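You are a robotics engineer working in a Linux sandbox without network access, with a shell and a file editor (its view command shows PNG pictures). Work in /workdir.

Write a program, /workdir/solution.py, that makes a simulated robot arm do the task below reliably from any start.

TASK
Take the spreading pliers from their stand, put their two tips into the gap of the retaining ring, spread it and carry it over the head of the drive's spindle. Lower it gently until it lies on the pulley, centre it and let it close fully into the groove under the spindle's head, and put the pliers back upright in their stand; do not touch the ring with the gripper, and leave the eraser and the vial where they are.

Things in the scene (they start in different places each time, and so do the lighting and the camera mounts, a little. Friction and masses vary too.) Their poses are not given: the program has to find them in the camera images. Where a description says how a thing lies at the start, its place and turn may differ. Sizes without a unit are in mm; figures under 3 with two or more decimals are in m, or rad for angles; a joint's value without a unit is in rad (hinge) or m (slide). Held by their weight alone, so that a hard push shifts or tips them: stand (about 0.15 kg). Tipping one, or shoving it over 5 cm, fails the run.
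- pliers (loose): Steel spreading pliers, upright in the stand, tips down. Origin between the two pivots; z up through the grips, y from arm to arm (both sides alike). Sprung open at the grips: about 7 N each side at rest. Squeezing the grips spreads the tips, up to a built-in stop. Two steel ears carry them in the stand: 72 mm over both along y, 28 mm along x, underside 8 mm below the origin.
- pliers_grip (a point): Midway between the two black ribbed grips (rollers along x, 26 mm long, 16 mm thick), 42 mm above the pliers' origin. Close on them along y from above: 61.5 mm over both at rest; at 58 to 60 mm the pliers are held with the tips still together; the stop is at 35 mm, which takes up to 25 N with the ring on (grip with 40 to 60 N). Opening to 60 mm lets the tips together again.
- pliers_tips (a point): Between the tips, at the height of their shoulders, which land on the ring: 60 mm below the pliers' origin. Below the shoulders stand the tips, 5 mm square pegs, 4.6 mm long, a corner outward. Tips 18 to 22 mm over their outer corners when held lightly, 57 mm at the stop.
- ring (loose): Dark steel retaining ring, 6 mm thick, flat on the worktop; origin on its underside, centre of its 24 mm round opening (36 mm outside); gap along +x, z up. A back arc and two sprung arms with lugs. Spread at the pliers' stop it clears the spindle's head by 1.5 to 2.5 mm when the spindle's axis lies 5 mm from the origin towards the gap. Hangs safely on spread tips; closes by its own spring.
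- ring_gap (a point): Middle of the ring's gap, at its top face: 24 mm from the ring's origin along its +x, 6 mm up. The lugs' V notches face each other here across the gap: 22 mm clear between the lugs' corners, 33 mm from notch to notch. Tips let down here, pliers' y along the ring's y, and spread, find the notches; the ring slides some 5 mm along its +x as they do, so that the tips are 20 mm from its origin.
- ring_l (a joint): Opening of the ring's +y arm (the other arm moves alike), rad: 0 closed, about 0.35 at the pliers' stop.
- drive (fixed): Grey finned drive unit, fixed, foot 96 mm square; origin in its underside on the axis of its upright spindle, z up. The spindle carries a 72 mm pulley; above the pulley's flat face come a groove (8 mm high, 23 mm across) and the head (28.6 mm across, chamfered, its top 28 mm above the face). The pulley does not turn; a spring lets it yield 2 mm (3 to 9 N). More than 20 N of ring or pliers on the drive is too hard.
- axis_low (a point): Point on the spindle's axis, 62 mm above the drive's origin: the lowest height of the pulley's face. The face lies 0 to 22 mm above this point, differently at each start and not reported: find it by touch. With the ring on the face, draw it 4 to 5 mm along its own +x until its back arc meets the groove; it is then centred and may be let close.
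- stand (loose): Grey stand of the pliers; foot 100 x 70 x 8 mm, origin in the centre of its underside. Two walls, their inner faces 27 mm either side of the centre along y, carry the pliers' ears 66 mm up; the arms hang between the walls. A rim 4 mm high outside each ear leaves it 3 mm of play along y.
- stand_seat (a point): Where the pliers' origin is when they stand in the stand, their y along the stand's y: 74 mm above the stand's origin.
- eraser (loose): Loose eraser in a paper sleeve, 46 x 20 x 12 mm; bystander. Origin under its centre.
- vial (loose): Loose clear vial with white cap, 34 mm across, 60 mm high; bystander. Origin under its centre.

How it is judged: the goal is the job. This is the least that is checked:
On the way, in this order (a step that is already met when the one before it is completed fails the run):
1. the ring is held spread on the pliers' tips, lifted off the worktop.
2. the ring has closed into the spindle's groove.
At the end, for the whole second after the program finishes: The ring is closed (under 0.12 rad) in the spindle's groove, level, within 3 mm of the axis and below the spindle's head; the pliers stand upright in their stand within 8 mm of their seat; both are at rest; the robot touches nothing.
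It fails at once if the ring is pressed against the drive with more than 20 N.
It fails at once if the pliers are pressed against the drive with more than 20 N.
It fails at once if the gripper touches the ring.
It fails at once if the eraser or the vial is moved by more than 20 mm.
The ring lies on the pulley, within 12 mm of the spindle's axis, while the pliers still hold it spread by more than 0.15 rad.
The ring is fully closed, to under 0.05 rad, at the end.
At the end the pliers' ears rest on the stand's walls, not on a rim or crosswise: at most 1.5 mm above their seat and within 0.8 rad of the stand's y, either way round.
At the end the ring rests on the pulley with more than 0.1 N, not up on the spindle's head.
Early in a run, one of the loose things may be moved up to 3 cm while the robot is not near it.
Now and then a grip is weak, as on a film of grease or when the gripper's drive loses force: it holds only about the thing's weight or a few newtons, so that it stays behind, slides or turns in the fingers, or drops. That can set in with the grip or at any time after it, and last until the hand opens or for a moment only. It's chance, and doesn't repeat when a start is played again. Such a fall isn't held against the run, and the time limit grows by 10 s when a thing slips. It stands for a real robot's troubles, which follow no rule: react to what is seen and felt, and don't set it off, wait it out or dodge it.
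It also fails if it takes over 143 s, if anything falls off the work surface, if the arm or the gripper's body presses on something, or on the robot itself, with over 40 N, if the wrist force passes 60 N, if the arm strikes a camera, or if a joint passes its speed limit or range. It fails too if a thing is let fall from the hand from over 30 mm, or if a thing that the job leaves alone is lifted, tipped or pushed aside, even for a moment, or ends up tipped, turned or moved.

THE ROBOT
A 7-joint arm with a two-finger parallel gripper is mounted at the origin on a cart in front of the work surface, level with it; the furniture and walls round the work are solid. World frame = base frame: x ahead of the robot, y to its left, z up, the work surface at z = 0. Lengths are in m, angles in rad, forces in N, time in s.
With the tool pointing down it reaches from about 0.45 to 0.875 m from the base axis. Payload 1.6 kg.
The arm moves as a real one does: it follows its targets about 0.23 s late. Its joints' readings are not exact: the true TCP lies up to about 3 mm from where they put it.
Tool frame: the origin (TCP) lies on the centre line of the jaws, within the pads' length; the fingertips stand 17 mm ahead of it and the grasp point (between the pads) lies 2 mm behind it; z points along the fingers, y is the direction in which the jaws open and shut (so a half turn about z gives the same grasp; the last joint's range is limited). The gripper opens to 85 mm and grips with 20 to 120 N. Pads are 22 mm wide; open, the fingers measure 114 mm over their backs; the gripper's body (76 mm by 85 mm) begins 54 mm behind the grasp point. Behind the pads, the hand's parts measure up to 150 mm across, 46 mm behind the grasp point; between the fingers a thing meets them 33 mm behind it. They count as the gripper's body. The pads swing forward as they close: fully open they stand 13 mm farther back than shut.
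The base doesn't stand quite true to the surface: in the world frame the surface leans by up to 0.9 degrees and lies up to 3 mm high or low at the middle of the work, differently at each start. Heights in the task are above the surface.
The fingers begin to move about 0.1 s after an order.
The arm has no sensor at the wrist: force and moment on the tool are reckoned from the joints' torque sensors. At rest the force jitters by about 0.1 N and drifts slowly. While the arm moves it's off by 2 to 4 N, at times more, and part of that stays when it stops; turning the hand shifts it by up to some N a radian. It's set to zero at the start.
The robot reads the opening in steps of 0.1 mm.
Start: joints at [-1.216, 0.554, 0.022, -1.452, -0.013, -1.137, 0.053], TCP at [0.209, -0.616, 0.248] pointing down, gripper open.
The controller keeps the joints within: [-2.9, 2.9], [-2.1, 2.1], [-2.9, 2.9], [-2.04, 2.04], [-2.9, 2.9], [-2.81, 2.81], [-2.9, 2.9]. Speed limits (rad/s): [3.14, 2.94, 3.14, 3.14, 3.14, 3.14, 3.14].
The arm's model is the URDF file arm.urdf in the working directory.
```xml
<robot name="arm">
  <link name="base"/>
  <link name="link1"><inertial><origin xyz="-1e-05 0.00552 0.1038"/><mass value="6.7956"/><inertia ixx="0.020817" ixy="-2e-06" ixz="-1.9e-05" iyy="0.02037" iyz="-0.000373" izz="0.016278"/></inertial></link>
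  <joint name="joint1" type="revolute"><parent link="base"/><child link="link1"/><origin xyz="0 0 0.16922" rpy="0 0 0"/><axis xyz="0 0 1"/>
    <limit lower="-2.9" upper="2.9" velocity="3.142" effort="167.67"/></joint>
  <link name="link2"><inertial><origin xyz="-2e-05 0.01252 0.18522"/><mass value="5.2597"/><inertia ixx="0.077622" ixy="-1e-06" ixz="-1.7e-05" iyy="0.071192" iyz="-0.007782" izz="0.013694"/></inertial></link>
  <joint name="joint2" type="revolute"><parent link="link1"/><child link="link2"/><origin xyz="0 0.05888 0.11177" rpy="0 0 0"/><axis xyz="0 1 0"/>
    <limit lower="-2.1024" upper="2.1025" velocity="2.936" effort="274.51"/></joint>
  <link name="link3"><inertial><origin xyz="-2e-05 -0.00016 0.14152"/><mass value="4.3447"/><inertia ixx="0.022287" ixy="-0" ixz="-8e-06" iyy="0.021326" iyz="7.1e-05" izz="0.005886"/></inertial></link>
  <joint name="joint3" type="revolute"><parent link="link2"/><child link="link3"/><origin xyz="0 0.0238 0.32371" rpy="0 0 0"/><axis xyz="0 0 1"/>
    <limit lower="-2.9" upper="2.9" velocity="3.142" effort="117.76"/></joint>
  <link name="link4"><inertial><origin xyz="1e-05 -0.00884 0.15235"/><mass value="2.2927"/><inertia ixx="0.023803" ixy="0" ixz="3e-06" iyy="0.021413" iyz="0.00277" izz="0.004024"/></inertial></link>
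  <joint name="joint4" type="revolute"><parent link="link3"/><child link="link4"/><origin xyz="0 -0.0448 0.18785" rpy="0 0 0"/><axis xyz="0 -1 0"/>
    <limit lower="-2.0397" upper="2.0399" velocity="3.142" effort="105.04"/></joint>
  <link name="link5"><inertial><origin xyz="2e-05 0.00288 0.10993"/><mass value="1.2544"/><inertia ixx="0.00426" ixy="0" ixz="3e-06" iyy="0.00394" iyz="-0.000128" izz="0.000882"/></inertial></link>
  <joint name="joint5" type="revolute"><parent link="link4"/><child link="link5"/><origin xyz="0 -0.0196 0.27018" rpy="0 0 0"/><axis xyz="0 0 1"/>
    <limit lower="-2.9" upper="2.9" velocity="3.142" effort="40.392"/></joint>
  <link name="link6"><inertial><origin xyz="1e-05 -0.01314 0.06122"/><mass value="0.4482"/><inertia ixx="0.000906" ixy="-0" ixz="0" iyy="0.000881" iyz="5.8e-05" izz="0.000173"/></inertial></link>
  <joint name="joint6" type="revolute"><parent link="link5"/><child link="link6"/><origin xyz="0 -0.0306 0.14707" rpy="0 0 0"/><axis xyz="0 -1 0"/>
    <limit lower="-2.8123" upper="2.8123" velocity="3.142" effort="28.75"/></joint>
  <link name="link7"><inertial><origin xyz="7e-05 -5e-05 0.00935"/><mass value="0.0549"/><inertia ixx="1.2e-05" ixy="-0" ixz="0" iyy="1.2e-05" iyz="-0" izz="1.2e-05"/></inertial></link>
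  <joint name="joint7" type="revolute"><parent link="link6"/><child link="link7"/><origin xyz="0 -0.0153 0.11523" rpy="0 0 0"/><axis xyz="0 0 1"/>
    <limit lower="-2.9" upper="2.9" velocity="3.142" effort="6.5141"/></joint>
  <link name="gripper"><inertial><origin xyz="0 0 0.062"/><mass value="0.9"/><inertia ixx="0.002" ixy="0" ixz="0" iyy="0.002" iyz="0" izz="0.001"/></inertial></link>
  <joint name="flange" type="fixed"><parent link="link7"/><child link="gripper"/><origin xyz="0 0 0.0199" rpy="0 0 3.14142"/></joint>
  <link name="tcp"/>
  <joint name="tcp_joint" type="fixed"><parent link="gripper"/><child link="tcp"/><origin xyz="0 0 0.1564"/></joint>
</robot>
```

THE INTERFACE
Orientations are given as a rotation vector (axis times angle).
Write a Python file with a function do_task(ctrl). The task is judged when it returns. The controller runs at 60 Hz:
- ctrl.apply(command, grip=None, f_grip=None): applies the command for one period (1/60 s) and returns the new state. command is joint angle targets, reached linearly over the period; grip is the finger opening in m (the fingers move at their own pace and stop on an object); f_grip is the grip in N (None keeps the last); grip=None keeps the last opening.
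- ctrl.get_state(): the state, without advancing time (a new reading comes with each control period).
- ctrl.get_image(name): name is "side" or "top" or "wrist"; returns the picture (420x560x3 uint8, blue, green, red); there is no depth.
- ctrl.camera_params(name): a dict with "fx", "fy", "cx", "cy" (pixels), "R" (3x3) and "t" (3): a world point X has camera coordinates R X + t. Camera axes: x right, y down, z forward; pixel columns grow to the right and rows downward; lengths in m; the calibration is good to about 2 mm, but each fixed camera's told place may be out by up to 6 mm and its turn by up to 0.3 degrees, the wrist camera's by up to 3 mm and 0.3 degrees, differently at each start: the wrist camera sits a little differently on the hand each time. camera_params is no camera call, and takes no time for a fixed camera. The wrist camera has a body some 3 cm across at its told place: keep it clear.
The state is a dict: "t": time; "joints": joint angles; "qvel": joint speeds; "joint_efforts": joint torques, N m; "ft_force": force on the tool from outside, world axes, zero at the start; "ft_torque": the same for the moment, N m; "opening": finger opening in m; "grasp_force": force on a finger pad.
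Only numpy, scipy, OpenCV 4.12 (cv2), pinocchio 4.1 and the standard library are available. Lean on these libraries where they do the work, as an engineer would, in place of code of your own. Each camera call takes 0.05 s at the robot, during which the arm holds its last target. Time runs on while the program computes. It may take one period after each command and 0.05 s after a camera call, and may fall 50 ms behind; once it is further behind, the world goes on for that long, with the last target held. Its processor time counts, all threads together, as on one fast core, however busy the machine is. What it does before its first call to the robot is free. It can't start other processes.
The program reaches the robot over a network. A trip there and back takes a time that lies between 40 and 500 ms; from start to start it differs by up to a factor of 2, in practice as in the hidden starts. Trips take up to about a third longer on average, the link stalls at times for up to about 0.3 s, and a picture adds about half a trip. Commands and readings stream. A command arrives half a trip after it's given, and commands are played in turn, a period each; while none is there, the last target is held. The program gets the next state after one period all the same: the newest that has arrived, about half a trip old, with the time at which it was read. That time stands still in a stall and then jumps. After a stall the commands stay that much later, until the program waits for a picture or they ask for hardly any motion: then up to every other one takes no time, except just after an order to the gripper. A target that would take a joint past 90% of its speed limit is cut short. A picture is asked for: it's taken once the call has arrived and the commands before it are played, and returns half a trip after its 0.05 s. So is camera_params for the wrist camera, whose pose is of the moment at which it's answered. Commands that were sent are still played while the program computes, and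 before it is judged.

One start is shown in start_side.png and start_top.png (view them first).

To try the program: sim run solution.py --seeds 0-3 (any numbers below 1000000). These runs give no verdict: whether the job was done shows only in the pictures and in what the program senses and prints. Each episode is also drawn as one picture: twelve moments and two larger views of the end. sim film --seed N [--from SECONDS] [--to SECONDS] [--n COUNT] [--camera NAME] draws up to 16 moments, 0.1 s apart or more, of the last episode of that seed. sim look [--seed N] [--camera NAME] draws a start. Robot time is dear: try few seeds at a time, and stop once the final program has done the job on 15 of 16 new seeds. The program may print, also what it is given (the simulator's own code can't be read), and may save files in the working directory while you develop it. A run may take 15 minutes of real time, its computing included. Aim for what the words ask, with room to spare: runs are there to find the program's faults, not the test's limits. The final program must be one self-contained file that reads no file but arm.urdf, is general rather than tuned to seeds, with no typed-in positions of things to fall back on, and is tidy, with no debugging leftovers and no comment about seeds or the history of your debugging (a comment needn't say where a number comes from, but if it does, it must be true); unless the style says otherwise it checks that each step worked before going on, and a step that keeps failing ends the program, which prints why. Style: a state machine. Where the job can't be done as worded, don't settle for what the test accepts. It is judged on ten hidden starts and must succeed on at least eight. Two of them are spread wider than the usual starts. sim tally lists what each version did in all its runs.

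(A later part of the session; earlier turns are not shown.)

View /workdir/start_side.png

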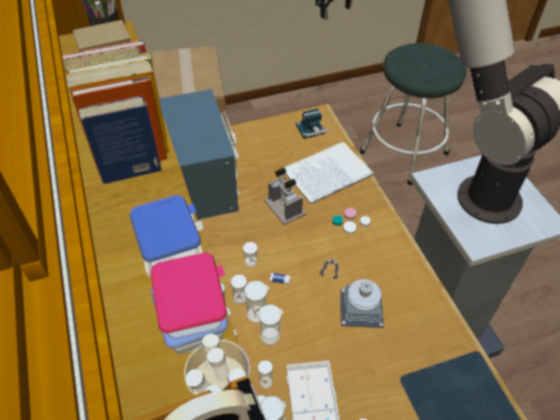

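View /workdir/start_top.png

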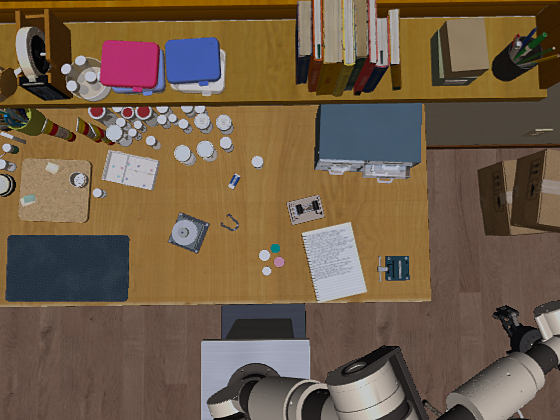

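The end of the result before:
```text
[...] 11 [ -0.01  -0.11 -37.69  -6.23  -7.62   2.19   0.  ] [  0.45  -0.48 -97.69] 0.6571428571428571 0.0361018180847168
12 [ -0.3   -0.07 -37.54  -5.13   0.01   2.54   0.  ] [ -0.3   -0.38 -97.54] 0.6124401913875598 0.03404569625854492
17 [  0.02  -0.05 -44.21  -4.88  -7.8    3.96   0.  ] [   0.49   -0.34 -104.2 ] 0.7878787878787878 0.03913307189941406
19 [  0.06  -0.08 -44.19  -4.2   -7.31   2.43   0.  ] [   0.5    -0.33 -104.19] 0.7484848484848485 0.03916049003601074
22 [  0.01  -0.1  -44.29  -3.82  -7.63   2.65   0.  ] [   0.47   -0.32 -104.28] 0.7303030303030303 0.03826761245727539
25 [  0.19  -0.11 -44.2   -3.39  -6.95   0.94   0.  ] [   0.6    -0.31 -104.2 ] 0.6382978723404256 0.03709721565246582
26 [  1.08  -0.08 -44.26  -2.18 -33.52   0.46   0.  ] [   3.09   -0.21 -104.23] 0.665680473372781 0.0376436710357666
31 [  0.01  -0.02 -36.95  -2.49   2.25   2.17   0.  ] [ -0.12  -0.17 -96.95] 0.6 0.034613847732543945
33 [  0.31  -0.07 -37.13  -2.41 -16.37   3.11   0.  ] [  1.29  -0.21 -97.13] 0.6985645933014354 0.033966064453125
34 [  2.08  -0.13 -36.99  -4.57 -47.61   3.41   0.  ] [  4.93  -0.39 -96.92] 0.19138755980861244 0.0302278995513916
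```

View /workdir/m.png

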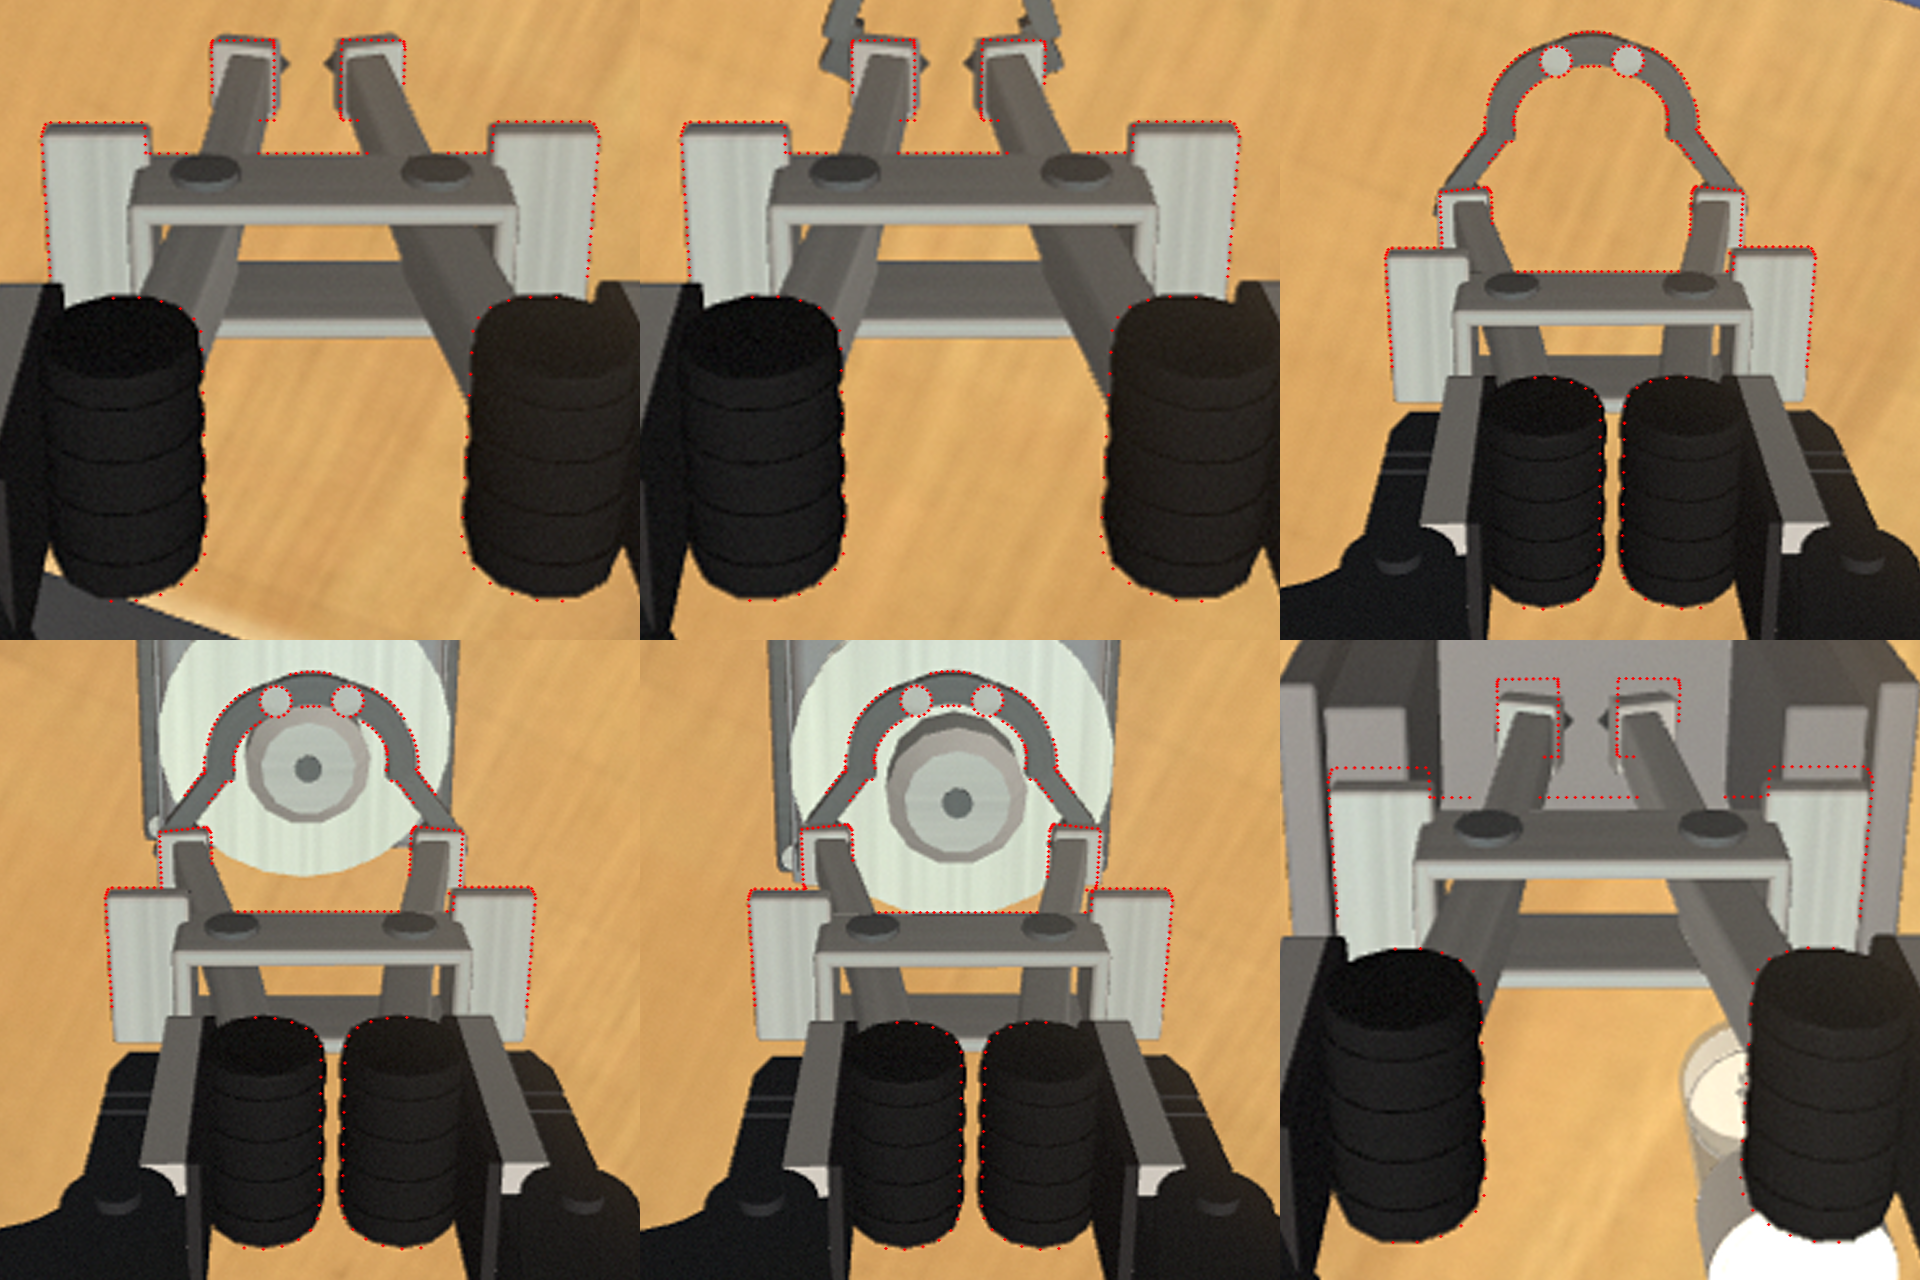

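```bash
cd /workdir; python3 - <<'E'
s=open('dev/part1.py').read()
s=s.replace('''SHOULDER = box((-6.5, 6.5), (3.8, 14.2), (-60, -56))''','''SHOULDER = transform(frame(np.array([0, 8.7 * MM, -58 * MM, -0.3, 0, 0])),
                     box((-7, 7), (-5, 5), (-2, 2)))''')
s=s.replace('''        pieces = [select(rubber, np.abs(rubber.points[:, Y]) < grips[0][:, Y].mean() + 3 * MM),
                  silhouette(EARS + [BRIDGE] + shoulders, eye, GREY, grips + shanks)]
        pieces[1] = select(pieces[1], pieces[1].points[:, X] > -7 * MM)
''','''        steel = silhouette(EARS + [BRIDGE] + shoulders, eye, GREY, grips + shanks)
        steel.contrast[steel.tangents[:, Y] > 0.8] = DARK
        pieces = [select(rubber, np.abs(rubber.points[:, Y]) < grips[0][:, Y].mean() + 3 * MM),
                  select(steel, steel.points[:, X] > -6 * MM)]
''')
open('dev/part1.py','w').write(s)
E
sed -i 's/(34,.0595,0))/(34,.0595,0),(13,.0524,0),(14,.0464,0),(15,.0404,0),(27,.04,0),(28,.046,0),(29,.052,0),(30,.0595,0))/' dev/t3.py; python3 dev/t3.py
```

```text
8 [  0.13  -0.12 -37.63  -4.06  -9.91   2.49   0.  ] [  0.72  -0.36 -97.63] 0.7959183673469388 0.04102468490600586
9 [  0.03  -0.07 -37.58  -4.28 -10.24   1.66   0.  ] [  0.65  -0.33 -97.58] 0.7806122448979592 0.04899764060974121
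11 [ -0.01  -0.08 -37.67  -4.83  -7.44   1.38   0.  ] [  0.44  -0.37 -97.67] 0.7091836734693877 0.051750898361206055
12 [ -0.28  -0.07 -37.53  -4.34  -1.52   3.56   0.  ] [ -0.19  -0.33 -97.53] 0.6785714285714286 0.05995583534240723
17 [ -0.03  -0.06 -44.34  -4.77  -8.43   3.84   0.  ] [   0.47   -0.34 -104.34] 0.7865853658536586 0.0664052963256836
19 [  0.    -0.07 -44.32  -4.54  -8.07   2.34   0.  ] [   0.49   -0.34 -104.31] 0.7477203647416414 0.06334733963012695
22 [ -0.04  -0.1  -44.42  -3.9   -8.27   2.76   0.  ] [   0.46   -0.33 -104.41] 0.756838905775076 0.056049346923828125
25 [  0.12  -0.11 -44.21  -3.53  -8.02   1.69   0.  ] [   0.6    -0.32 -104.21] 0.6990881458966566 0.05783724784851074
26 [  1.01  -0.08 -44.35  -2.45 -34.67   1.13   0.  ] [   3.09   -0.23 -104.32] 0.6987951807228916 0.0678560733795166
31 [ -0.    -0.02 -37.18  -2.94  -8.04   2.41   0.  ] [  0.48  -0.2  -97.18] 0.6836734693877551 0.0540308952331543
33 [  0.32  -0.06 -37.1   -2.04 -17.21   1.81   0.  ] [  1.35  -0.18 -97.09] 0.7551020408163265 0.05574345588684082
34 [ -0.17  -0.36 -38.29  -7.81 -20.66   4.95   0.  ] [  1.07  -0.82 -98.27] 0.4030612244897959 0.05731844902038574
13 [ -0.34  -0.11 -39.48   2.2    4.29   0.18   0.  ] [ -0.6    0.02 -99.48] 0.6305418719211823 0.05945611000061035
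14 [ -0.39  -0.22 -41.2    2.17   5.54   3.18   0.  ] [  -0.72   -0.09 -101.2 ] 0.6553398058252428 0.06049013137817383
15 [ -0.24  -0.52 -42.57  -3.97   2.95   3.4    0.  ] [  -0.42   -0.76 -102.57] 0.6699507389162561 0.05890345573425293
27 [  0.61   0.09 -42.84  -0.26 -16.32   1.12   0.  ] [   1.59    0.07 -102.83] 0.6078431372549019 0.05833315849304199
28 [  0.37   0.12 -41.4    1.67  -7.84   2.02   0.  ] [   0.84    0.22 -101.39] 0.5769230769230769 0.05688190460205078
29 [  0.29  -0.   -39.79  -0.69  -7.6    1.58   0.  ] [  0.74  -0.04 -99.79] 0.6078431372549019 0.05588340759277344
30 [ -0.04  -0.04 -37.07  -3.06   0.71   0.9    0.  ] [ -0.09  -0.22 -97.07] 0.6564102564102564 0.05503988265991211
```

```bash
cd /workdir; python3 - <<'E'
s=open('dev/part2.py').read()
s=s.replace('''    def posture(''','''    def feel_down(self, floor, speed, threshold):
        """Go down towards the height `floor`; stop and return True on meeting something.

        The force reading wanders as the arm moves, so contact is a rise within a second.
        """
        self.forces.clear()
        while self.pose[Z] > floor or self.height() > floor + 0.5 * MM + speed:
            drop = min(speed / RATE, max(0.0, self.pose[Z] - floor + 1e-9))
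            self.step(self.pose - make_pose([0, 0, drop]))
            push = np.array(self.forces)[:, Z]
            if push[-6:].mean() - push[:12].mean() > threshold:
                self.move_to_height(self.height() + 0.3 * MM, least=0.2)
                return True
        return False

    def posture(''')
s=s.replace('''        while self.pose[Z] > floor or self.height() > floor + 0.5 * MM + speed:
            drop = min(speed / RATE, max(0.0, self.pose[Z] - floor + 1e-9))
            self.step(self.pose - make_pose([0, 0, drop]))
''','''        while self.pose[Z] > floor:
            self.step(self.pose - make_pose([0, 0, speed / RATE]))
''').replace("        self.forces.clear()\n","")
s=s.replace('''    def force(self, seconds=0.1):
        return np.mean(list(self.forces)[-round(seconds * RATE):], axis=0)
''','''    def height(self):
        return self.kinematics.hand(self.state["joints"]).translation[Z]
''').replace("maxlen=RATE","maxlen=round(1.2 * RATE)").replace("55.0","50.0")
open('dev/part2.py','w').write(s)
E
cat > dev/part3.py <<'E'


# ------------------------------------------------------------------------------------------- job

WORK_AREA = (0.3, -0.45), (0.85, 0.5)
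TRAVEL_HEIGHT = 0.245
HELD_PLIERS = frame(make_pose([0, 0, -36 * MM]))    # in the hand: grips in the middle of the pads
LIGHT_HOLD, FULL_SQUEEZE, WIDE_OPEN = 58.5 * MM, 30 * MM, 85 * MM
TIPS_IN_GAP = np.array([25, 0, 6]) * MM             # in the ring's frame, between the notches
AXIS_IN_SPREAD_RING = np.array([5, 0, 0]) * MM
TOUCH_SPEED, TOUCH_FORCE = 1.5 * MM, 3.8
LOWERING_SPEED, BLOCKED_FORCE = 8 * MM, 6.0
MAX_FAILURES = 3

# Squeezing lowers the pliers in the hand and draws the ring's origin towards the tips.
SQUEEZE_OPENINGS = np.array([32, 35, 40, 46, 52, 60]) * MM
PLIERS_DESCENT = np.array([6.7, 6.3, 5.3, 3.8, 2.2, -0.6]) * MM
RING_APPROACH = np.array([4.3, 4.0, 2.1, 0.7, 0.0, 0.0]) * MM

ANYWHERE = {X: 10 * MM, Y: 10 * MM, Z: 10 * MM, YAW: 0.2}
ON_ITS_PLANE = {X: 5 * MM, Y: 5 * MM, YAW: 0.1, SPREAD: 0.2}
IN_HAND = {X: 5 * MM, Y: 3 * MM, Z: 5 * MM, ROLL: 0.05, PITCH: 0.1, YAW: 0.02}


def descent(opening):
    return np.interp(opening, SQUEEZE_OPENINGS, PLIERS_DESCENT)


def tilt(placement):
    return np.arccos(min(1.0, placement.rotation[Z, Z]))


def placed(solids, placement):
    return [transform(placement, solid) for solid in solids]


class Job:
    """The state machine. Each state is a method that returns the next one (None when done)."""

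    def __init__(self, ctrl):
        self.robot = Robot(ctrl)
        self.parked = self.robot.pose.copy()
        self.spindle = self.stand = self.ring = None    # poses in the world
        self.pliers = None                              # placement in the hand, when held lightly
        self.camera_calibrated = False
        self.ring_lost = False
        self.ring_fitted = False

    def run(self):
        state, failures = self.survey, Counter()
        while state is not None:
            print(f"{self.robot.state['t']:6.1f} s  {state.__name__}")
            try:
                state = state()
            except StepFailed as failure:
                failures[state] += 1
                if failures[state] >= MAX_FAILURES:
                    print(f"Giving up: {state.__name__} keeps failing: {failure}")
                    return
                print(f"          failed: {failure}")
                state = failure.resume or state
        print("Done: the ring is in the groove and the pliers are in their stand.")

    # ------------------------------------------------------------------------------------ states

    def survey(self):
        """Find the parts roughly, with the arm out of the top camera's way."""
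        if not np.allclose(self.robot.pose, self.parked):
            self.rise()
            self.robot.move(self.parked)
        view = self.robot.look_from_top()

        def find(name, layers, symmetry):
            yaws = np.radians(np.arange(0, symmetry, 12))
            pose, score = view.search(layers, *WORK_AREA, yaws, 2 * MM)
            if score < 0.25:
                raise StepFailed(f"the top camera does not see the {name}")
            return pose

        self.ring, self.ring_lost = find("ring", RING_LAYERS, 360), False
        if self.camera_calibrated:
            return self.take_pliers
        self.stand = find("stand", STAND_LAYERS, 180)
        self.stand[YAW] = np.pi + wrap(self.stand[YAW], np.pi)  # camera away from the furniture
        self.spindle = find("drive", DRIVE_LAYERS, 90) + make_pose([0, 0, FACE_HEIGHT])
        return self.measure_spindle

    def measure_spindle(self):
        """See the spindle from opposite sides, which also tells where the camera sits."""
        robot = self.robot
        bearing = np.arctan2(self.spindle[Y], self.spindle[X])
        looks = []
        for side in (1, -1):
            robot.move(robot.posture([np.r_[self.spindle[:2], 0.22]], [bearing + side * np.pi / 2]))
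            looks.append(robot.look())
        views, hands = zip(*looks)
        guess, _ = views[0].search(DRIVE_LAYERS, self.spindle[:2] - 0.1, self.spindle[:2] + 0.1,
                                   [self.spindle[YAW]], MM)
        guess[Z] = FACE_HEIGHT
        slack = {X: 10 * MM, Y: 10 * MM, Z: 20 * MM}
        guess, _ = fit(spindle_edges, views[:1], guess, slack, reach=12)
        spindle, agreement = fit(spindle_edges, views, guess, slack, reach=14, hands=hands)
        if agreement < 0.6:
            raise StepFailed("the spindle is not seen clearly", self.survey)
        self.spindle, self.camera_calibrated = spindle, True
        robot.mount = hands[0].inverse() * views[0].camera
        return self.take_pliers

    def take_pliers(self):
        robot = self.robot
        robot.opening, self.pliers = WIDE_OPEN, None
        if np.linalg.norm((robot.pose - self.stand)[:2]) > 20 * MM:
            self.travel(self.stand, [self.stand[YAW]], SEAT_HEIGHT)
            self.locate_stand(robot.look()[0])
        self.bring(HELD_PLIERS, self.seat() + [0, 0, 45 * MM], self.stand[YAW])
        pliers = self.locate_seated_pliers(robot.look()[0])
        self.bring(HELD_PLIERS, pliers[:3], pliers[YAW], speed=0.12)
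        robot.move(robot.pose, opening=LIGHT_HOLD, least=1.0)
        robot.hold(0.3)
        self.pliers = HELD_PLIERS
        robot.move_to_height(TRAVEL_HEIGHT, speed=0.2)
        self.look_with_pliers()
        if self.ring_fitted:
            return self.return_pliers
        self.check_grip()
        return self.find_ring

    def find_ring(self):
        """Look at the ring from straight above, where nothing hides it."""
        self.travel(self.ring[:3] + 50 * MM * heading(self.ring[YAW]), [self.ring[YAW] + np.pi],
                    RING_THICKNESS - TIPS[Z], frame(self.ring).act(TIPS_IN_GAP))
        view, _ = self.look_with_pliers()
        self.check_grip()
        guess, _ = view.search(RING_LAYERS, self.ring[:2] - 0.08, self.ring[:2] + 0.08,
                               np.radians(np.arange(0, 360, 8)), MM)
        ring, agreement = fit(ring_edges, [view], guess, ANYWHERE)
        if agreement < 0.55:
            self.ring_lost = True
            raise StepFailed("the ring is not where it was", self.return_pliers)
        self.ring = ring
        return self.insert_tips

    def insert_tips(self):
        robot = self.robot
        self.approach(frame(self.ring).act(TIPS_IN_GAP), [self.ring[YAW] + np.pi])
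        for clearance in (30 * MM, 3.5 * MM):
            gap = frame(self.ring).act(TIPS_IN_GAP)
            self.bring(self.tips(), gap + [0, 0, clearance], self.ring[YAW] + np.pi,
                       speed=0.03 + 4 * clearance)
            if clearance > 10 * MM:
                view, _ = self.look_with_pliers()
                self.check_grip()
                self.locate_ring(view, self.ring, ANYWHERE, self.find_ring)
        robot.hold(0.4)
        felt = robot.feel_down(robot.pose[Z] - 8 * MM, TOUCH_SPEED, TOUCH_FORCE)
        view, hand = self.look_with_pliers()
        if not felt:
            raise StepFailed("the pliers give way on meeting the ring", self.return_pliers)
        self.locate_ring(view, self.ring, ON_ITS_PLANE, self.find_ring)
        miss = frame(self.ring).actInv(hand * self.tips()).translation - TIPS_IN_GAP
        print("   miss", miss * 1e3)  # DEV
        if np.abs(miss).max() > 2.8 * MM:
            raise StepFailed("the tips are not down in the ring's gap", self.find_ring)
        return self.spread_ring

    def spread_ring(self):
        self.squeeze(FULL_SQUEEZE)
        self.robot.shift([0, 0, 15 * MM], speed=0.04)
        self.look_with_ring()
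        return self.align_ring

    def align_ring(self):
        """Carry the ring to just above the head and line it up with the spindle's axis."""
        robot = self.robot
        if np.linalg.norm((robot.pose - self.spindle)[:2]) > 35 * MM:
            self.rise()
            yaws = robot.pose[YAW] + np.radians(np.arange(0, 360, 30))
            pose = robot.posture([self.spindle[:3] + [-25 * MM, 0, 0.1]], yaws)
            pose[:3] = np.r_[self.spindle[:2], TRAVEL_HEIGHT] - 16.5 * MM * heading(pose[YAW])
            robot.move(pose, speed=0.3)
        else:
            robot.move_to_height(max(robot.pose[Z], self.spindle[Z] + 0.145), speed=0.03)
        for _ in range(4):
            self.bring(self.ring_axis(), self.spindle[:3] + [0, 0, HEAD_HEIGHT + 5 * MM],
                       speed=0.08)
            view, hand = self.look_with_ring()
            self.locate_spindle(view)
            miss = (hand * self.ring_axis()).translation - self.spindle[:3]
            print("   miss", miss * 1e3)  # DEV
            if np.linalg.norm(miss[:2]) < 0.7 * MM:
                return self.lower_ring
        raise StepFailed("the ring does not come to rest over the spindle")

    def lower_ring(self):
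        robot = self.robot
        landing = self.spindle[Z] + robot.pose[Z] - (frame(robot.pose) * self.ring_axis()).translation[Z]
        felt = (robot.feel_down(landing + 3 * MM, LOWERING_SPEED, BLOCKED_FORCE)
                or robot.feel_down(landing - 4.5 * MM, TOUCH_SPEED, TOUCH_FORCE))
        print("   landing", felt, (robot.pose[Z] - landing) * 1e3)  # DEV
        view, _ = self.look_with_ring()
        self.locate_spindle(view)
        if self.ring[Z] - self.spindle[Z] > 2.5 * MM:
            raise StepFailed("the ring stops short of the pulley", self.align_ring)
        return self.centre_ring

    def centre_ring(self):
        """Draw the ring in until its back arc meets the groove; the pliers flex as it drags."""
        for _ in range(4):
            self.robot.shift(np.r_[(self.spindle - self.ring)[:2], 0], speed=8 * MM)
            if np.linalg.norm(self.look_at_groove()) < 1.0 * MM:
                return self.close_ring
        raise StepFailed("the ring cannot be drawn to the axis")

    def close_ring(self):
        self.squeeze(LIGHT_HOLD)
        self.ring[SPREAD] = 0.0
        if np.linalg.norm(self.look_at_groove()) > 1.8 * MM or self.ring[SPREAD] > 0.035:
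            self.squeeze(42 * MM)
            self.ring[SPREAD] = 0.17
            raise StepFailed("the ring has not closed fully", self.centre_ring)
        return self.withdraw_tips

    def withdraw_tips(self):
        self.robot.shift(np.r_[-1.0 * MM * heading(self.robot.pose[YAW])[:2] * 0, 8 * MM], speed=0.025)
        self.robot.move_to_height(TRAVEL_HEIGHT, speed=0.12)
        if np.linalg.norm(self.look_at_groove()) > 2.5 * MM or self.ring[SPREAD] > 0.045:
            raise StepFailed("the ring did not stay in the groove")
        self.ring_fitted = True
        return self.return_pliers

    def return_pliers(self):
        robot = self.robot
        if robot.opening < LIGHT_HOLD - MM:
            robot.move(robot.pose, opening=LIGHT_HOLD, least=1.0)
        self.travel(self.stand, [self.stand[YAW]], SEAT_HEIGHT)
        view, _ = self.look_with_pliers()
        self.locate_stand(view)
        self.bring(self.pliers, self.seat() + [0, 0, 75 * MM], self.stand[YAW])
        self.bring(self.pliers, self.seat() + [0, 0, 6 * MM], self.stand[YAW], speed=0.1)
        robot.hold(0.4)
        landing = robot.pose[Z] - 6 * MM
        felt = robot.feel_down(landing - 4 * MM, 2 * MM, 4.5)
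        print("   landing", felt, (robot.pose[Z] - landing) * 1e3)  # DEV
        return self.release_pliers

    def release_pliers(self):
        robot = self.robot
        robot.move(robot.pose, opening=WIDE_OPEN, least=1.0)
        self.pliers = None
        robot.shift([0, 0, 50 * MM], speed=0.12)
        pliers = self.locate_seated_pliers(robot.look()[0], self.take_pliers)
        miss = frame(self.stand).actInv(pliers[:3]) - [0, 0, SEAT_HEIGHT]
        print("   seat", miss * 1e3, pliers[3:6] - self.stand[3:6])  # DEV
        if np.linalg.norm(miss[:2]) > 6 * MM or abs(miss[Y]) > 3.5 * MM or abs(pliers[ROLL]) > 0.04:
            raise StepFailed("the pliers are not seated in the stand", self.take_pliers)
        if self.ring_fitted:
            return None
        return self.survey if self.ring_lost else self.take_pliers

    # ------------------------------------------------------------------------------------ moving

    def rise(self):
        if self.robot.pose[Z] < TRAVEL_HEIGHT - (30 * MM if self.pliers is None else MM):
            self.robot.move_to_height(TRAVEL_HEIGHT, speed=0.2)

    def travel(self, position, yaws, pliers_height, work=None):
        """Go over `position`, in a posture that can then go down to the place of work."""
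        work = position if work is None else work
        self.rise()
        self.robot.move(self.robot.posture(
            [np.r_[position[:2], TRAVEL_HEIGHT],
             np.r_[work[:2], pliers_height - HELD_PLIERS.translation[Z]]], yaws))

    def approach(self, point, yaws):
        self.travel(point, yaws, point[Z] - TIPS[Z])

    def bring(self, held, position, yaw=None, **options):
        """Move so that a frame held in the hand stands upright at the position and yaw."""
        now = self.robot.pose
        if tilt(held) < 0.03:
            held = frame(make_pose(held.translation))
        goal = pose_of(frame(make_pose(position, now[YAW] if yaw is None else yaw))
                       * held.inverse(), now[ELBOW])
        goal[YAW] = now[YAW] + wrap(goal[YAW] - now[YAW])
        self.robot.move(goal, **options)

    def squeeze(self, opening):
        """Work the pliers while moving the hand so that the ring's origin stays where it is."""
        robot = self.robot
        steps = max(2, round(abs(opening - robot.opening) / (12 * MM) * RATE))
        ramp = np.linspace(robot.opening, opening, steps)
        lead = 8    # periods by which the arm follows its orders later than the fingers do

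        def offset(width):
            forward = np.interp(width, SQUEEZE_OPENINGS, RING_APPROACH) * heading(robot.pose[YAW])
            return make_pose(forward + [0, 0, descent(width)])

        base = robot.pose - offset(robot.opening)
        for ahead, width in zip(np.pad(ramp, (0, lead), "edge"), np.pad(ramp, (lead, 0), "edge")):
            robot.opening = width
            robot.step(base + offset(ahead))
        robot.hold(0.2)

    def seat(self):
        return self.stand[:3] + [0, 0, SEAT_HEIGHT]

    def tips(self):
        return self.pliers * frame(make_pose(TIPS))

    def ring_axis(self):
        """Frame in the hand where the spindle's axis has to pass through the spread ring."""
        return pin.SE3(self.pliers.rotation, self.ring_in_hand.act(AXIS_IN_SPREAD_RING))

    # ----------------------------------------------------------------------------------- looking

    def locate_stand(self, view, resume=None):
        stand, agreement = fit(stand_edges, [view], self.stand, ANYWHERE, reach=10)
        if agreement < 0.75:
            yaws = self.stand[YAW] + np.radians(np.arange(-40, 41, 5))
            guess, _ = view.search(STAND_LAYERS[:2 if self.pliers is None else 1],
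                                   self.stand[:2] - 0.11, self.stand[:2] + 0.11, yaws, 1.5 * MM)
            stand, agreement = max((stand, agreement),
                                   fit(stand_edges, [view], guess, ANYWHERE, reach=10),
                                   key=lambda result: result[1])
        if agreement < 0.45:
            raise StepFailed("the stand is not seen clearly", resume)
        self.stand = stand

    def locate_seated_pliers(self, view, resume=None):
        self.locate_stand(view, resume)
        pliers, agreement = fit(grip_edges, [view], make_pose(self.seat(), self.stand[YAW]),
                                {X: 10 * MM, Y: 5 * MM, ROLL: 0.02, YAW: 0.2}, reach=14)
        if agreement < 0.5:
            raise StepFailed("the pliers are not upright in their stand", resume)
        return pliers

    def locate_ring(self, view, guess, slack, resume=None):
        ring, agreement = fit(ring_edges, [view], guess, slack)
        if agreement < 0.5:
            raise StepFailed("the ring is not seen clearly", resume)
        self.ring = ring

    def locate_spindle(self, view):
        spindle, agreement = fit(spindle_edges, [view], self.spindle, {X: 3 * MM, Y: 3 * MM})
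        if agreement < 0.35:
            raise StepFailed("the spindle is not seen clearly")
        self.spindle = spindle

    def look_with_pliers(self, with_ring=False):
        """Take a picture, measure how the pliers sit in the hand and mask them out of it."""
        view, hand = self.robot.look()
        opening = self.robot.state["opening"]
        shape = pliers_shape(opening, with_ring)
        squeezed = hand * frame(make_pose([0, 0, -descent(opening)]))
        pose, agreement = fit(shape, [view], pose_of(squeezed * self.pliers), IN_HAND)
        if agreement < 0.5:
            grips = frame(make_pose([0, 0, GRIP_HEIGHT]))
            guesses = [pose_of(squeezed * HELD_PLIERS * grips
                               * frame(np.array([0, 0, slide, 0, turn, 0])) * grips.inverse())
                       for slide in np.arange(-18, 19, 3) * MM
                       for turn in np.arange(-0.4, 0.41, 0.05)]
            guess = max(guesses, key=lambda guess: len(view.match_edges(shape, guess, 3)[1]))
            pose, agreement = max((pose, agreement), fit(shape, [view], guess, IN_HAND),
                                  key=lambda result: result[1])
        print("   pliers", pose_of(squeezed.inverse() * frame(pose))[:6] * 1e3, round(agreement, 2), round(opening * 1e3, 1), round(self.robot.state["grasp_force"], 1))  # DEV
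        if agreement < 0.3:
            raise StepFailed("the pliers are not in the hand", self.take_pliers)
        self.pliers = squeezed.inverse() * frame(pose)
        view.hide(placed(EARS + [BRIDGE] + sum(pliers_solids(opening), []), frame(pose)), 3)
        view.hide(placed(both_sides(PAD + [0, opening / 2, 0]), hand))
        return view, hand

    def check_grip(self):
        """Pliers that have slid or turned in the fingers go back to be gripped afresh."""
        if np.linalg.norm(self.pliers.act(TIPS) - HELD_PLIERS.act(TIPS)) > 7 * MM:
            raise StepFailed("the pliers have slipped in the fingers", self.return_pliers)

    def look_with_ring(self):
        """Take a picture and measure the ring that should hang spread on the tips."""
        view, hand = self.look_with_pliers(with_ring=True)
        squeezed = frame(make_pose([0, 0, -descent(FULL_SQUEEZE)]))
        guess = pose_of(hand * squeezed * self.pliers * RING_ON_TIPS, FULL_SPREAD)
        view.hide(placed([HEAD], frame(self.spindle)) if guess[Z] < self.spindle[Z] + 20 * MM else [], 0)
        ring, agreement = fit(ring_edges, [view], guess, {**ON_ITS_PLANE, Z: 0.3 * MM})
        view.hidden[:] = 0
        print("   ring", pose_of(hand.inverse() * frame(ring), ring[6]) * 1e3, round(agreement, 2))  # DEV
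        if agreement < 0.5 or ring[SPREAD] < 0.29:
            self.ring_lost = True
            raise StepFailed("the ring is not spread on the tips", self.return_pliers)
        self.ring, self.ring_in_hand = ring, hand.inverse() * frame(ring)
        return view, hand

    def look_at_groove(self):
        """Measure the ring on the pulley; returns its level offset from the spindle's axis."""
        view, _ = self.look_with_pliers()
        self.locate_spindle(view)
        view.hide(placed([HEAD], frame(self.spindle)), 2)
        guess = self.ring.copy()
        guess[:2] = (self.ring[:2] + self.spindle[:2]) / 2
        guess[[Z, ROLL, PITCH]] = self.spindle[Z], 0.0, 0.0
        self.locate_ring(view, guess, ON_ITS_PLANE)
        print("   groove", frame(self.ring).actInv(self.spindle[:3]) * 1e3, self.ring[6])  # DEV
        return (self.ring - self.spindle)[:2]


def do_task(ctrl):
    Job(ctrl).run()
E
sed -i 's/import deque, namedtuple/import Counter, deque, namedtuple/' dev/part1.py
cat > dev/mk.sh <<'E'
cat dev/part1.py dev/part2.py dev/part3.py dev/rec.py > dev/run.py
cat dev/part1.py dev/part2.py dev/part3.py | grep -v '# DEV' > solution.py
E
sh dev/mk.sh; sim run dev/run.py --seeds 2-3
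```

```text
seed 2: ran (76.73 s, 1.5 s of it while the program computed)
  peaks (forces smoothed over 0.04 s; joint_speed as a share of its limit): {'wrist_N': 18.07, 'joint_speed': 0.56}
  printed:
       0.1 s  survey
       0.1 s  measure_spindle
      10.4 s  take_pliers
       pliers [ -0.82  -0.33 -36.44 -18.95   3.75   0.18] 0.73 58.6 7.2
      19.6 s  find_ring
       pliers [ -0.68  -0.24 -36.03 -18.5    4.59  -0.4 ] 0.7 58.6 7.2
      22.4 s  insert_tips
       pliers [ -0.79  -0.32 -36.21 -19.03   8.32   1.74] 0.71 58.6 7.2
       pliers [ -0.7   -0.35 -36.01 -21.64   2.29   2.72] 0.69 58.6 8.6
       miss [-0.53  0.11  0.62]
      31.1 s  spread_ring
       pliers [ -0.64  -0.71 -35.84 -26.69   5.61   1.47] 0.78 32.0 49.8
       ring [  20.74   -2.43 -108.22   26.69   -5.61 3140.21  325.73] 0.98
      35.5 s  align_ring
       pliers [ -0.89  -0.86 -36.35 -24.58   2.91   0.49] 0.78 32.0 49.8
       ring [  20.62   -2.45 -108.67   24.58   -2.91 3141.08  327.62] 0.97
       miss [-0.27  0.78 32.86]
       pliers [ -0.84  -0.84 -36.26 -24.97   3.43   1.21] 0.77 32.0 49.8
       ring [   20.61    -2.45  -108.6     24.98    -3.43 -3141.56   328.31] 0.97
       miss [-0.03 -0.42 32.65]
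      40.4 s  lower_ring
       landing True -0.10444925743455236
       pliers [ -0.79  -0.64 -35.71 -26.02  13.16  -0.05] 0.74 32.0 49.8
       ring [  19.89   -2.34 -108.19   26.02  -13.16 3140.56  338.53] 0.95
      48.2 s  centre_ring
       pliers [  0.07  -0.63 -35.69 -31.09  -3.13   0.78] 0.58 32.0 49.7
       groove [2.22 0.4  0.  ] 0.341975872833362
       pliers [  0.32  -0.6  -35.65 -29.38  -7.7    1.96] 0.59 32.0 49.8
       groove [ 0.34 -0.32  0.  ] 0.34379111462992373
      51.9 s  close_ring
       pliers [  1.06   0.04 -35.77 -11.09 -29.02  -0.17] 0.63 58.5 6.5
       groove [2.41 0.03 0.  ] 0.012637348022132603
              failed: the ring has not closed fully
      57.4 s  centre_ring
       pliers [  1.71  -0.33 -35.74 -19.13 -44.48  -0.61] 0.64 42.4 16.9
       groove [ 1.48 -1.93  0.  ] 0.15228392933306437
       pliers [  2.07  -0.55 -35.69 -23.37 -53.62  -0.69] 0.65 42.4 17.8
       groove [ 1.38 -1.76  0.  ] 0.148819399014392
       pliers [  2.63  -1.23 -35.44 -39.18 -64.7   -3.39] 0.66 42.4 18.5
       groove [ 1.31 -1.79  0.  ] 0.1518684775199315
       pliers [  3.14  -1.9  -35.16 -52.71 -76.43  -3.71] 0.65 42.4 18.1
       groove [ 1.15 -1.8   0.  ] 0.15612527709789065
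              failed: the ring cannot be drawn to the axis
      63.5 s  centre_ring
       pliers [  3.69  -2.54 -35.03 -67.52 -90.1   -4.8 ] 0.63 42.4 18.4
       groove [ 0.97 -1.77  0.  ] 0.15673518616341497
       pliers [   4.23   -3.22  -34.77  -81.83 -102.67   -5.5 ] 0.62 42.4 18.0
       groove [ 0.84 -1.8   0.  ] 0.1582427014831726
       pliers [   4.77   -3.88  -34.45  -98.12 -114.33   -5.04] 0.62 42.4 17.5
       groove [ 0.63 -1.78  0.  ] 0.16211826237296706
       pliers [   5.07   -4.44  -34.29 -109.82 -123.12   -5.46] 0.63 42.4 17.5
       groove [ 0.67 -1.74  0.  ] 0.15985416257896887
              failed: the ring cannot be drawn to the axis
      69.5 s  centre_ring
       pliers [   5.25   -5.    -34.08 -121.19 -125.81   -6.68] 0.63 42.4 17.5
       groove [ 0.66 -1.65  0.  ] 0.1581426767084006
       pliers [   5.52   -5.56  -33.87 -134.56 -135.01   -7.06] 0.62 42.4 17.3
       groove [ 0.58 -1.65  0.  ] 0.15841184724789362
       pliers [   5.74   -6.24  -33.54 -150.5  -141.93   -7.39] 0.62 42.4 16.4
       groove [ 0.49 -1.68  0.  ] 0.15805834660512444
       pliers [   5.87   -6.75  -33.4  -160.86 -145.04   -9.7 ] 0.62 42.4 17.1
       groove [ 0.54 -1.7   0.  ] 0.15735233888508082
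    Giving up: centre_ring keeps failing: the ring cannot be drawn to the axis
    saved data/r9324.pkl
seed 3: ran (74.65 s, 0.76 s of it while the program computed)
  peaks (forces smoothed over 0.04 s; joint_speed as a share of its limit): {'wrist_N': 17.06, 'joint_speed': 0.56}
  printed:
       0.1 s  survey
       0.1 s  measure_spindle
      10.1 s  take_pliers
       pliers [ -1.16  -0.49 -36.26  -5.18  15.16  -1.2 ] 0.72 58.6 7.1
      18.9 s  find_ring
       pliers [ -0.93  -0.24 -35.83  -2.27  16.88  -3.81] 0.74 58.6 7.1
      23.9 s  insert_tips
       pliers [ -0.82  -0.25 -35.52  -3.61  17.69  -2.68] 0.77 58.6 7.1
       pliers [ -0.92  -0.16 -35.41  -2.3   17.07  -1.29] 0.66 58.6 8.3
       miss [ 0.13 -0.11  0.95]
      32.0 s  spread_ring
       pliers [ -0.85  -0.42 -35.5   -5.2   19.75  -1.21] 0.83 32.0 49.7
       ring [   19.44    -0.76  -108.16     5.21   -19.75 -3141.31   330.5 ] 0.99
      36.3 s  align_ring
       pliers [ -0.9   -0.42 -35.55  -5.92  19.59  -0.64] 0.8 32.0 49.7
       ring [   19.41    -0.78  -108.21     5.92   -19.59 -3140.74   331.89] 0.97
       miss [ 0.02 -0.17 33.06]
      40.6 s  lower_ring
       landing True -0.43328937320974426
       pliers [ -0.88  -0.37 -35.28  -5.17  26.02  -0.25] 0.73 32.0 49.8
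       ring [   18.93    -0.72  -108.03     5.17   -26.02 -3140.47   343.43] 0.91
      48.6 s  centre_ring
       pliers [  0.22  -0.44 -35.34  -5.54  -0.2   -5.26] 0.59 32.0 49.8
       groove [3.38 0.03 0.  ] 0.34087964952266503
       pliers [  0.21  -0.42 -35.33  -4.34   0.14  -5.41] 0.61 32.0 49.8
       groove [-0.25 -0.09  0.  ] 0.3429721113327871
      52.2 s  close_ring
       pliers [  0.92  -0.43 -34.92  -7.45 -14.29  -1.  ] 0.63 58.5 7.8
       groove [ 1.7  -0.16  0.  ] 0.012703631839145624
      56.0 s  withdraw_tips
       pliers [  0.92  -0.43 -35.03  -7.16 -23.75   0.67] 0.76 58.5 7.1
       groove [ 1.47 -0.19  0.  ] 0.011926832795934523
      58.7 s  return_pliers
       pliers [  0.59  -0.66 -35.91  -8.17 -26.24   1.55] 0.74 58.5 7.1
       landing True 0.4897691637629209
      70.4 s  release_pliers
       seat [ 1.96 -0.11  0.  ] [-0.01  0.   -0.  ]
    Done: the ring is in the groove and the pliers are in their stand.
    saved data/r3232.pkl
seed 2 drawn, picture: /workdir/pics/film_5_2.png
seed 3 drawn, picture: /workdir/pics/film_5_3.png
2 run
```

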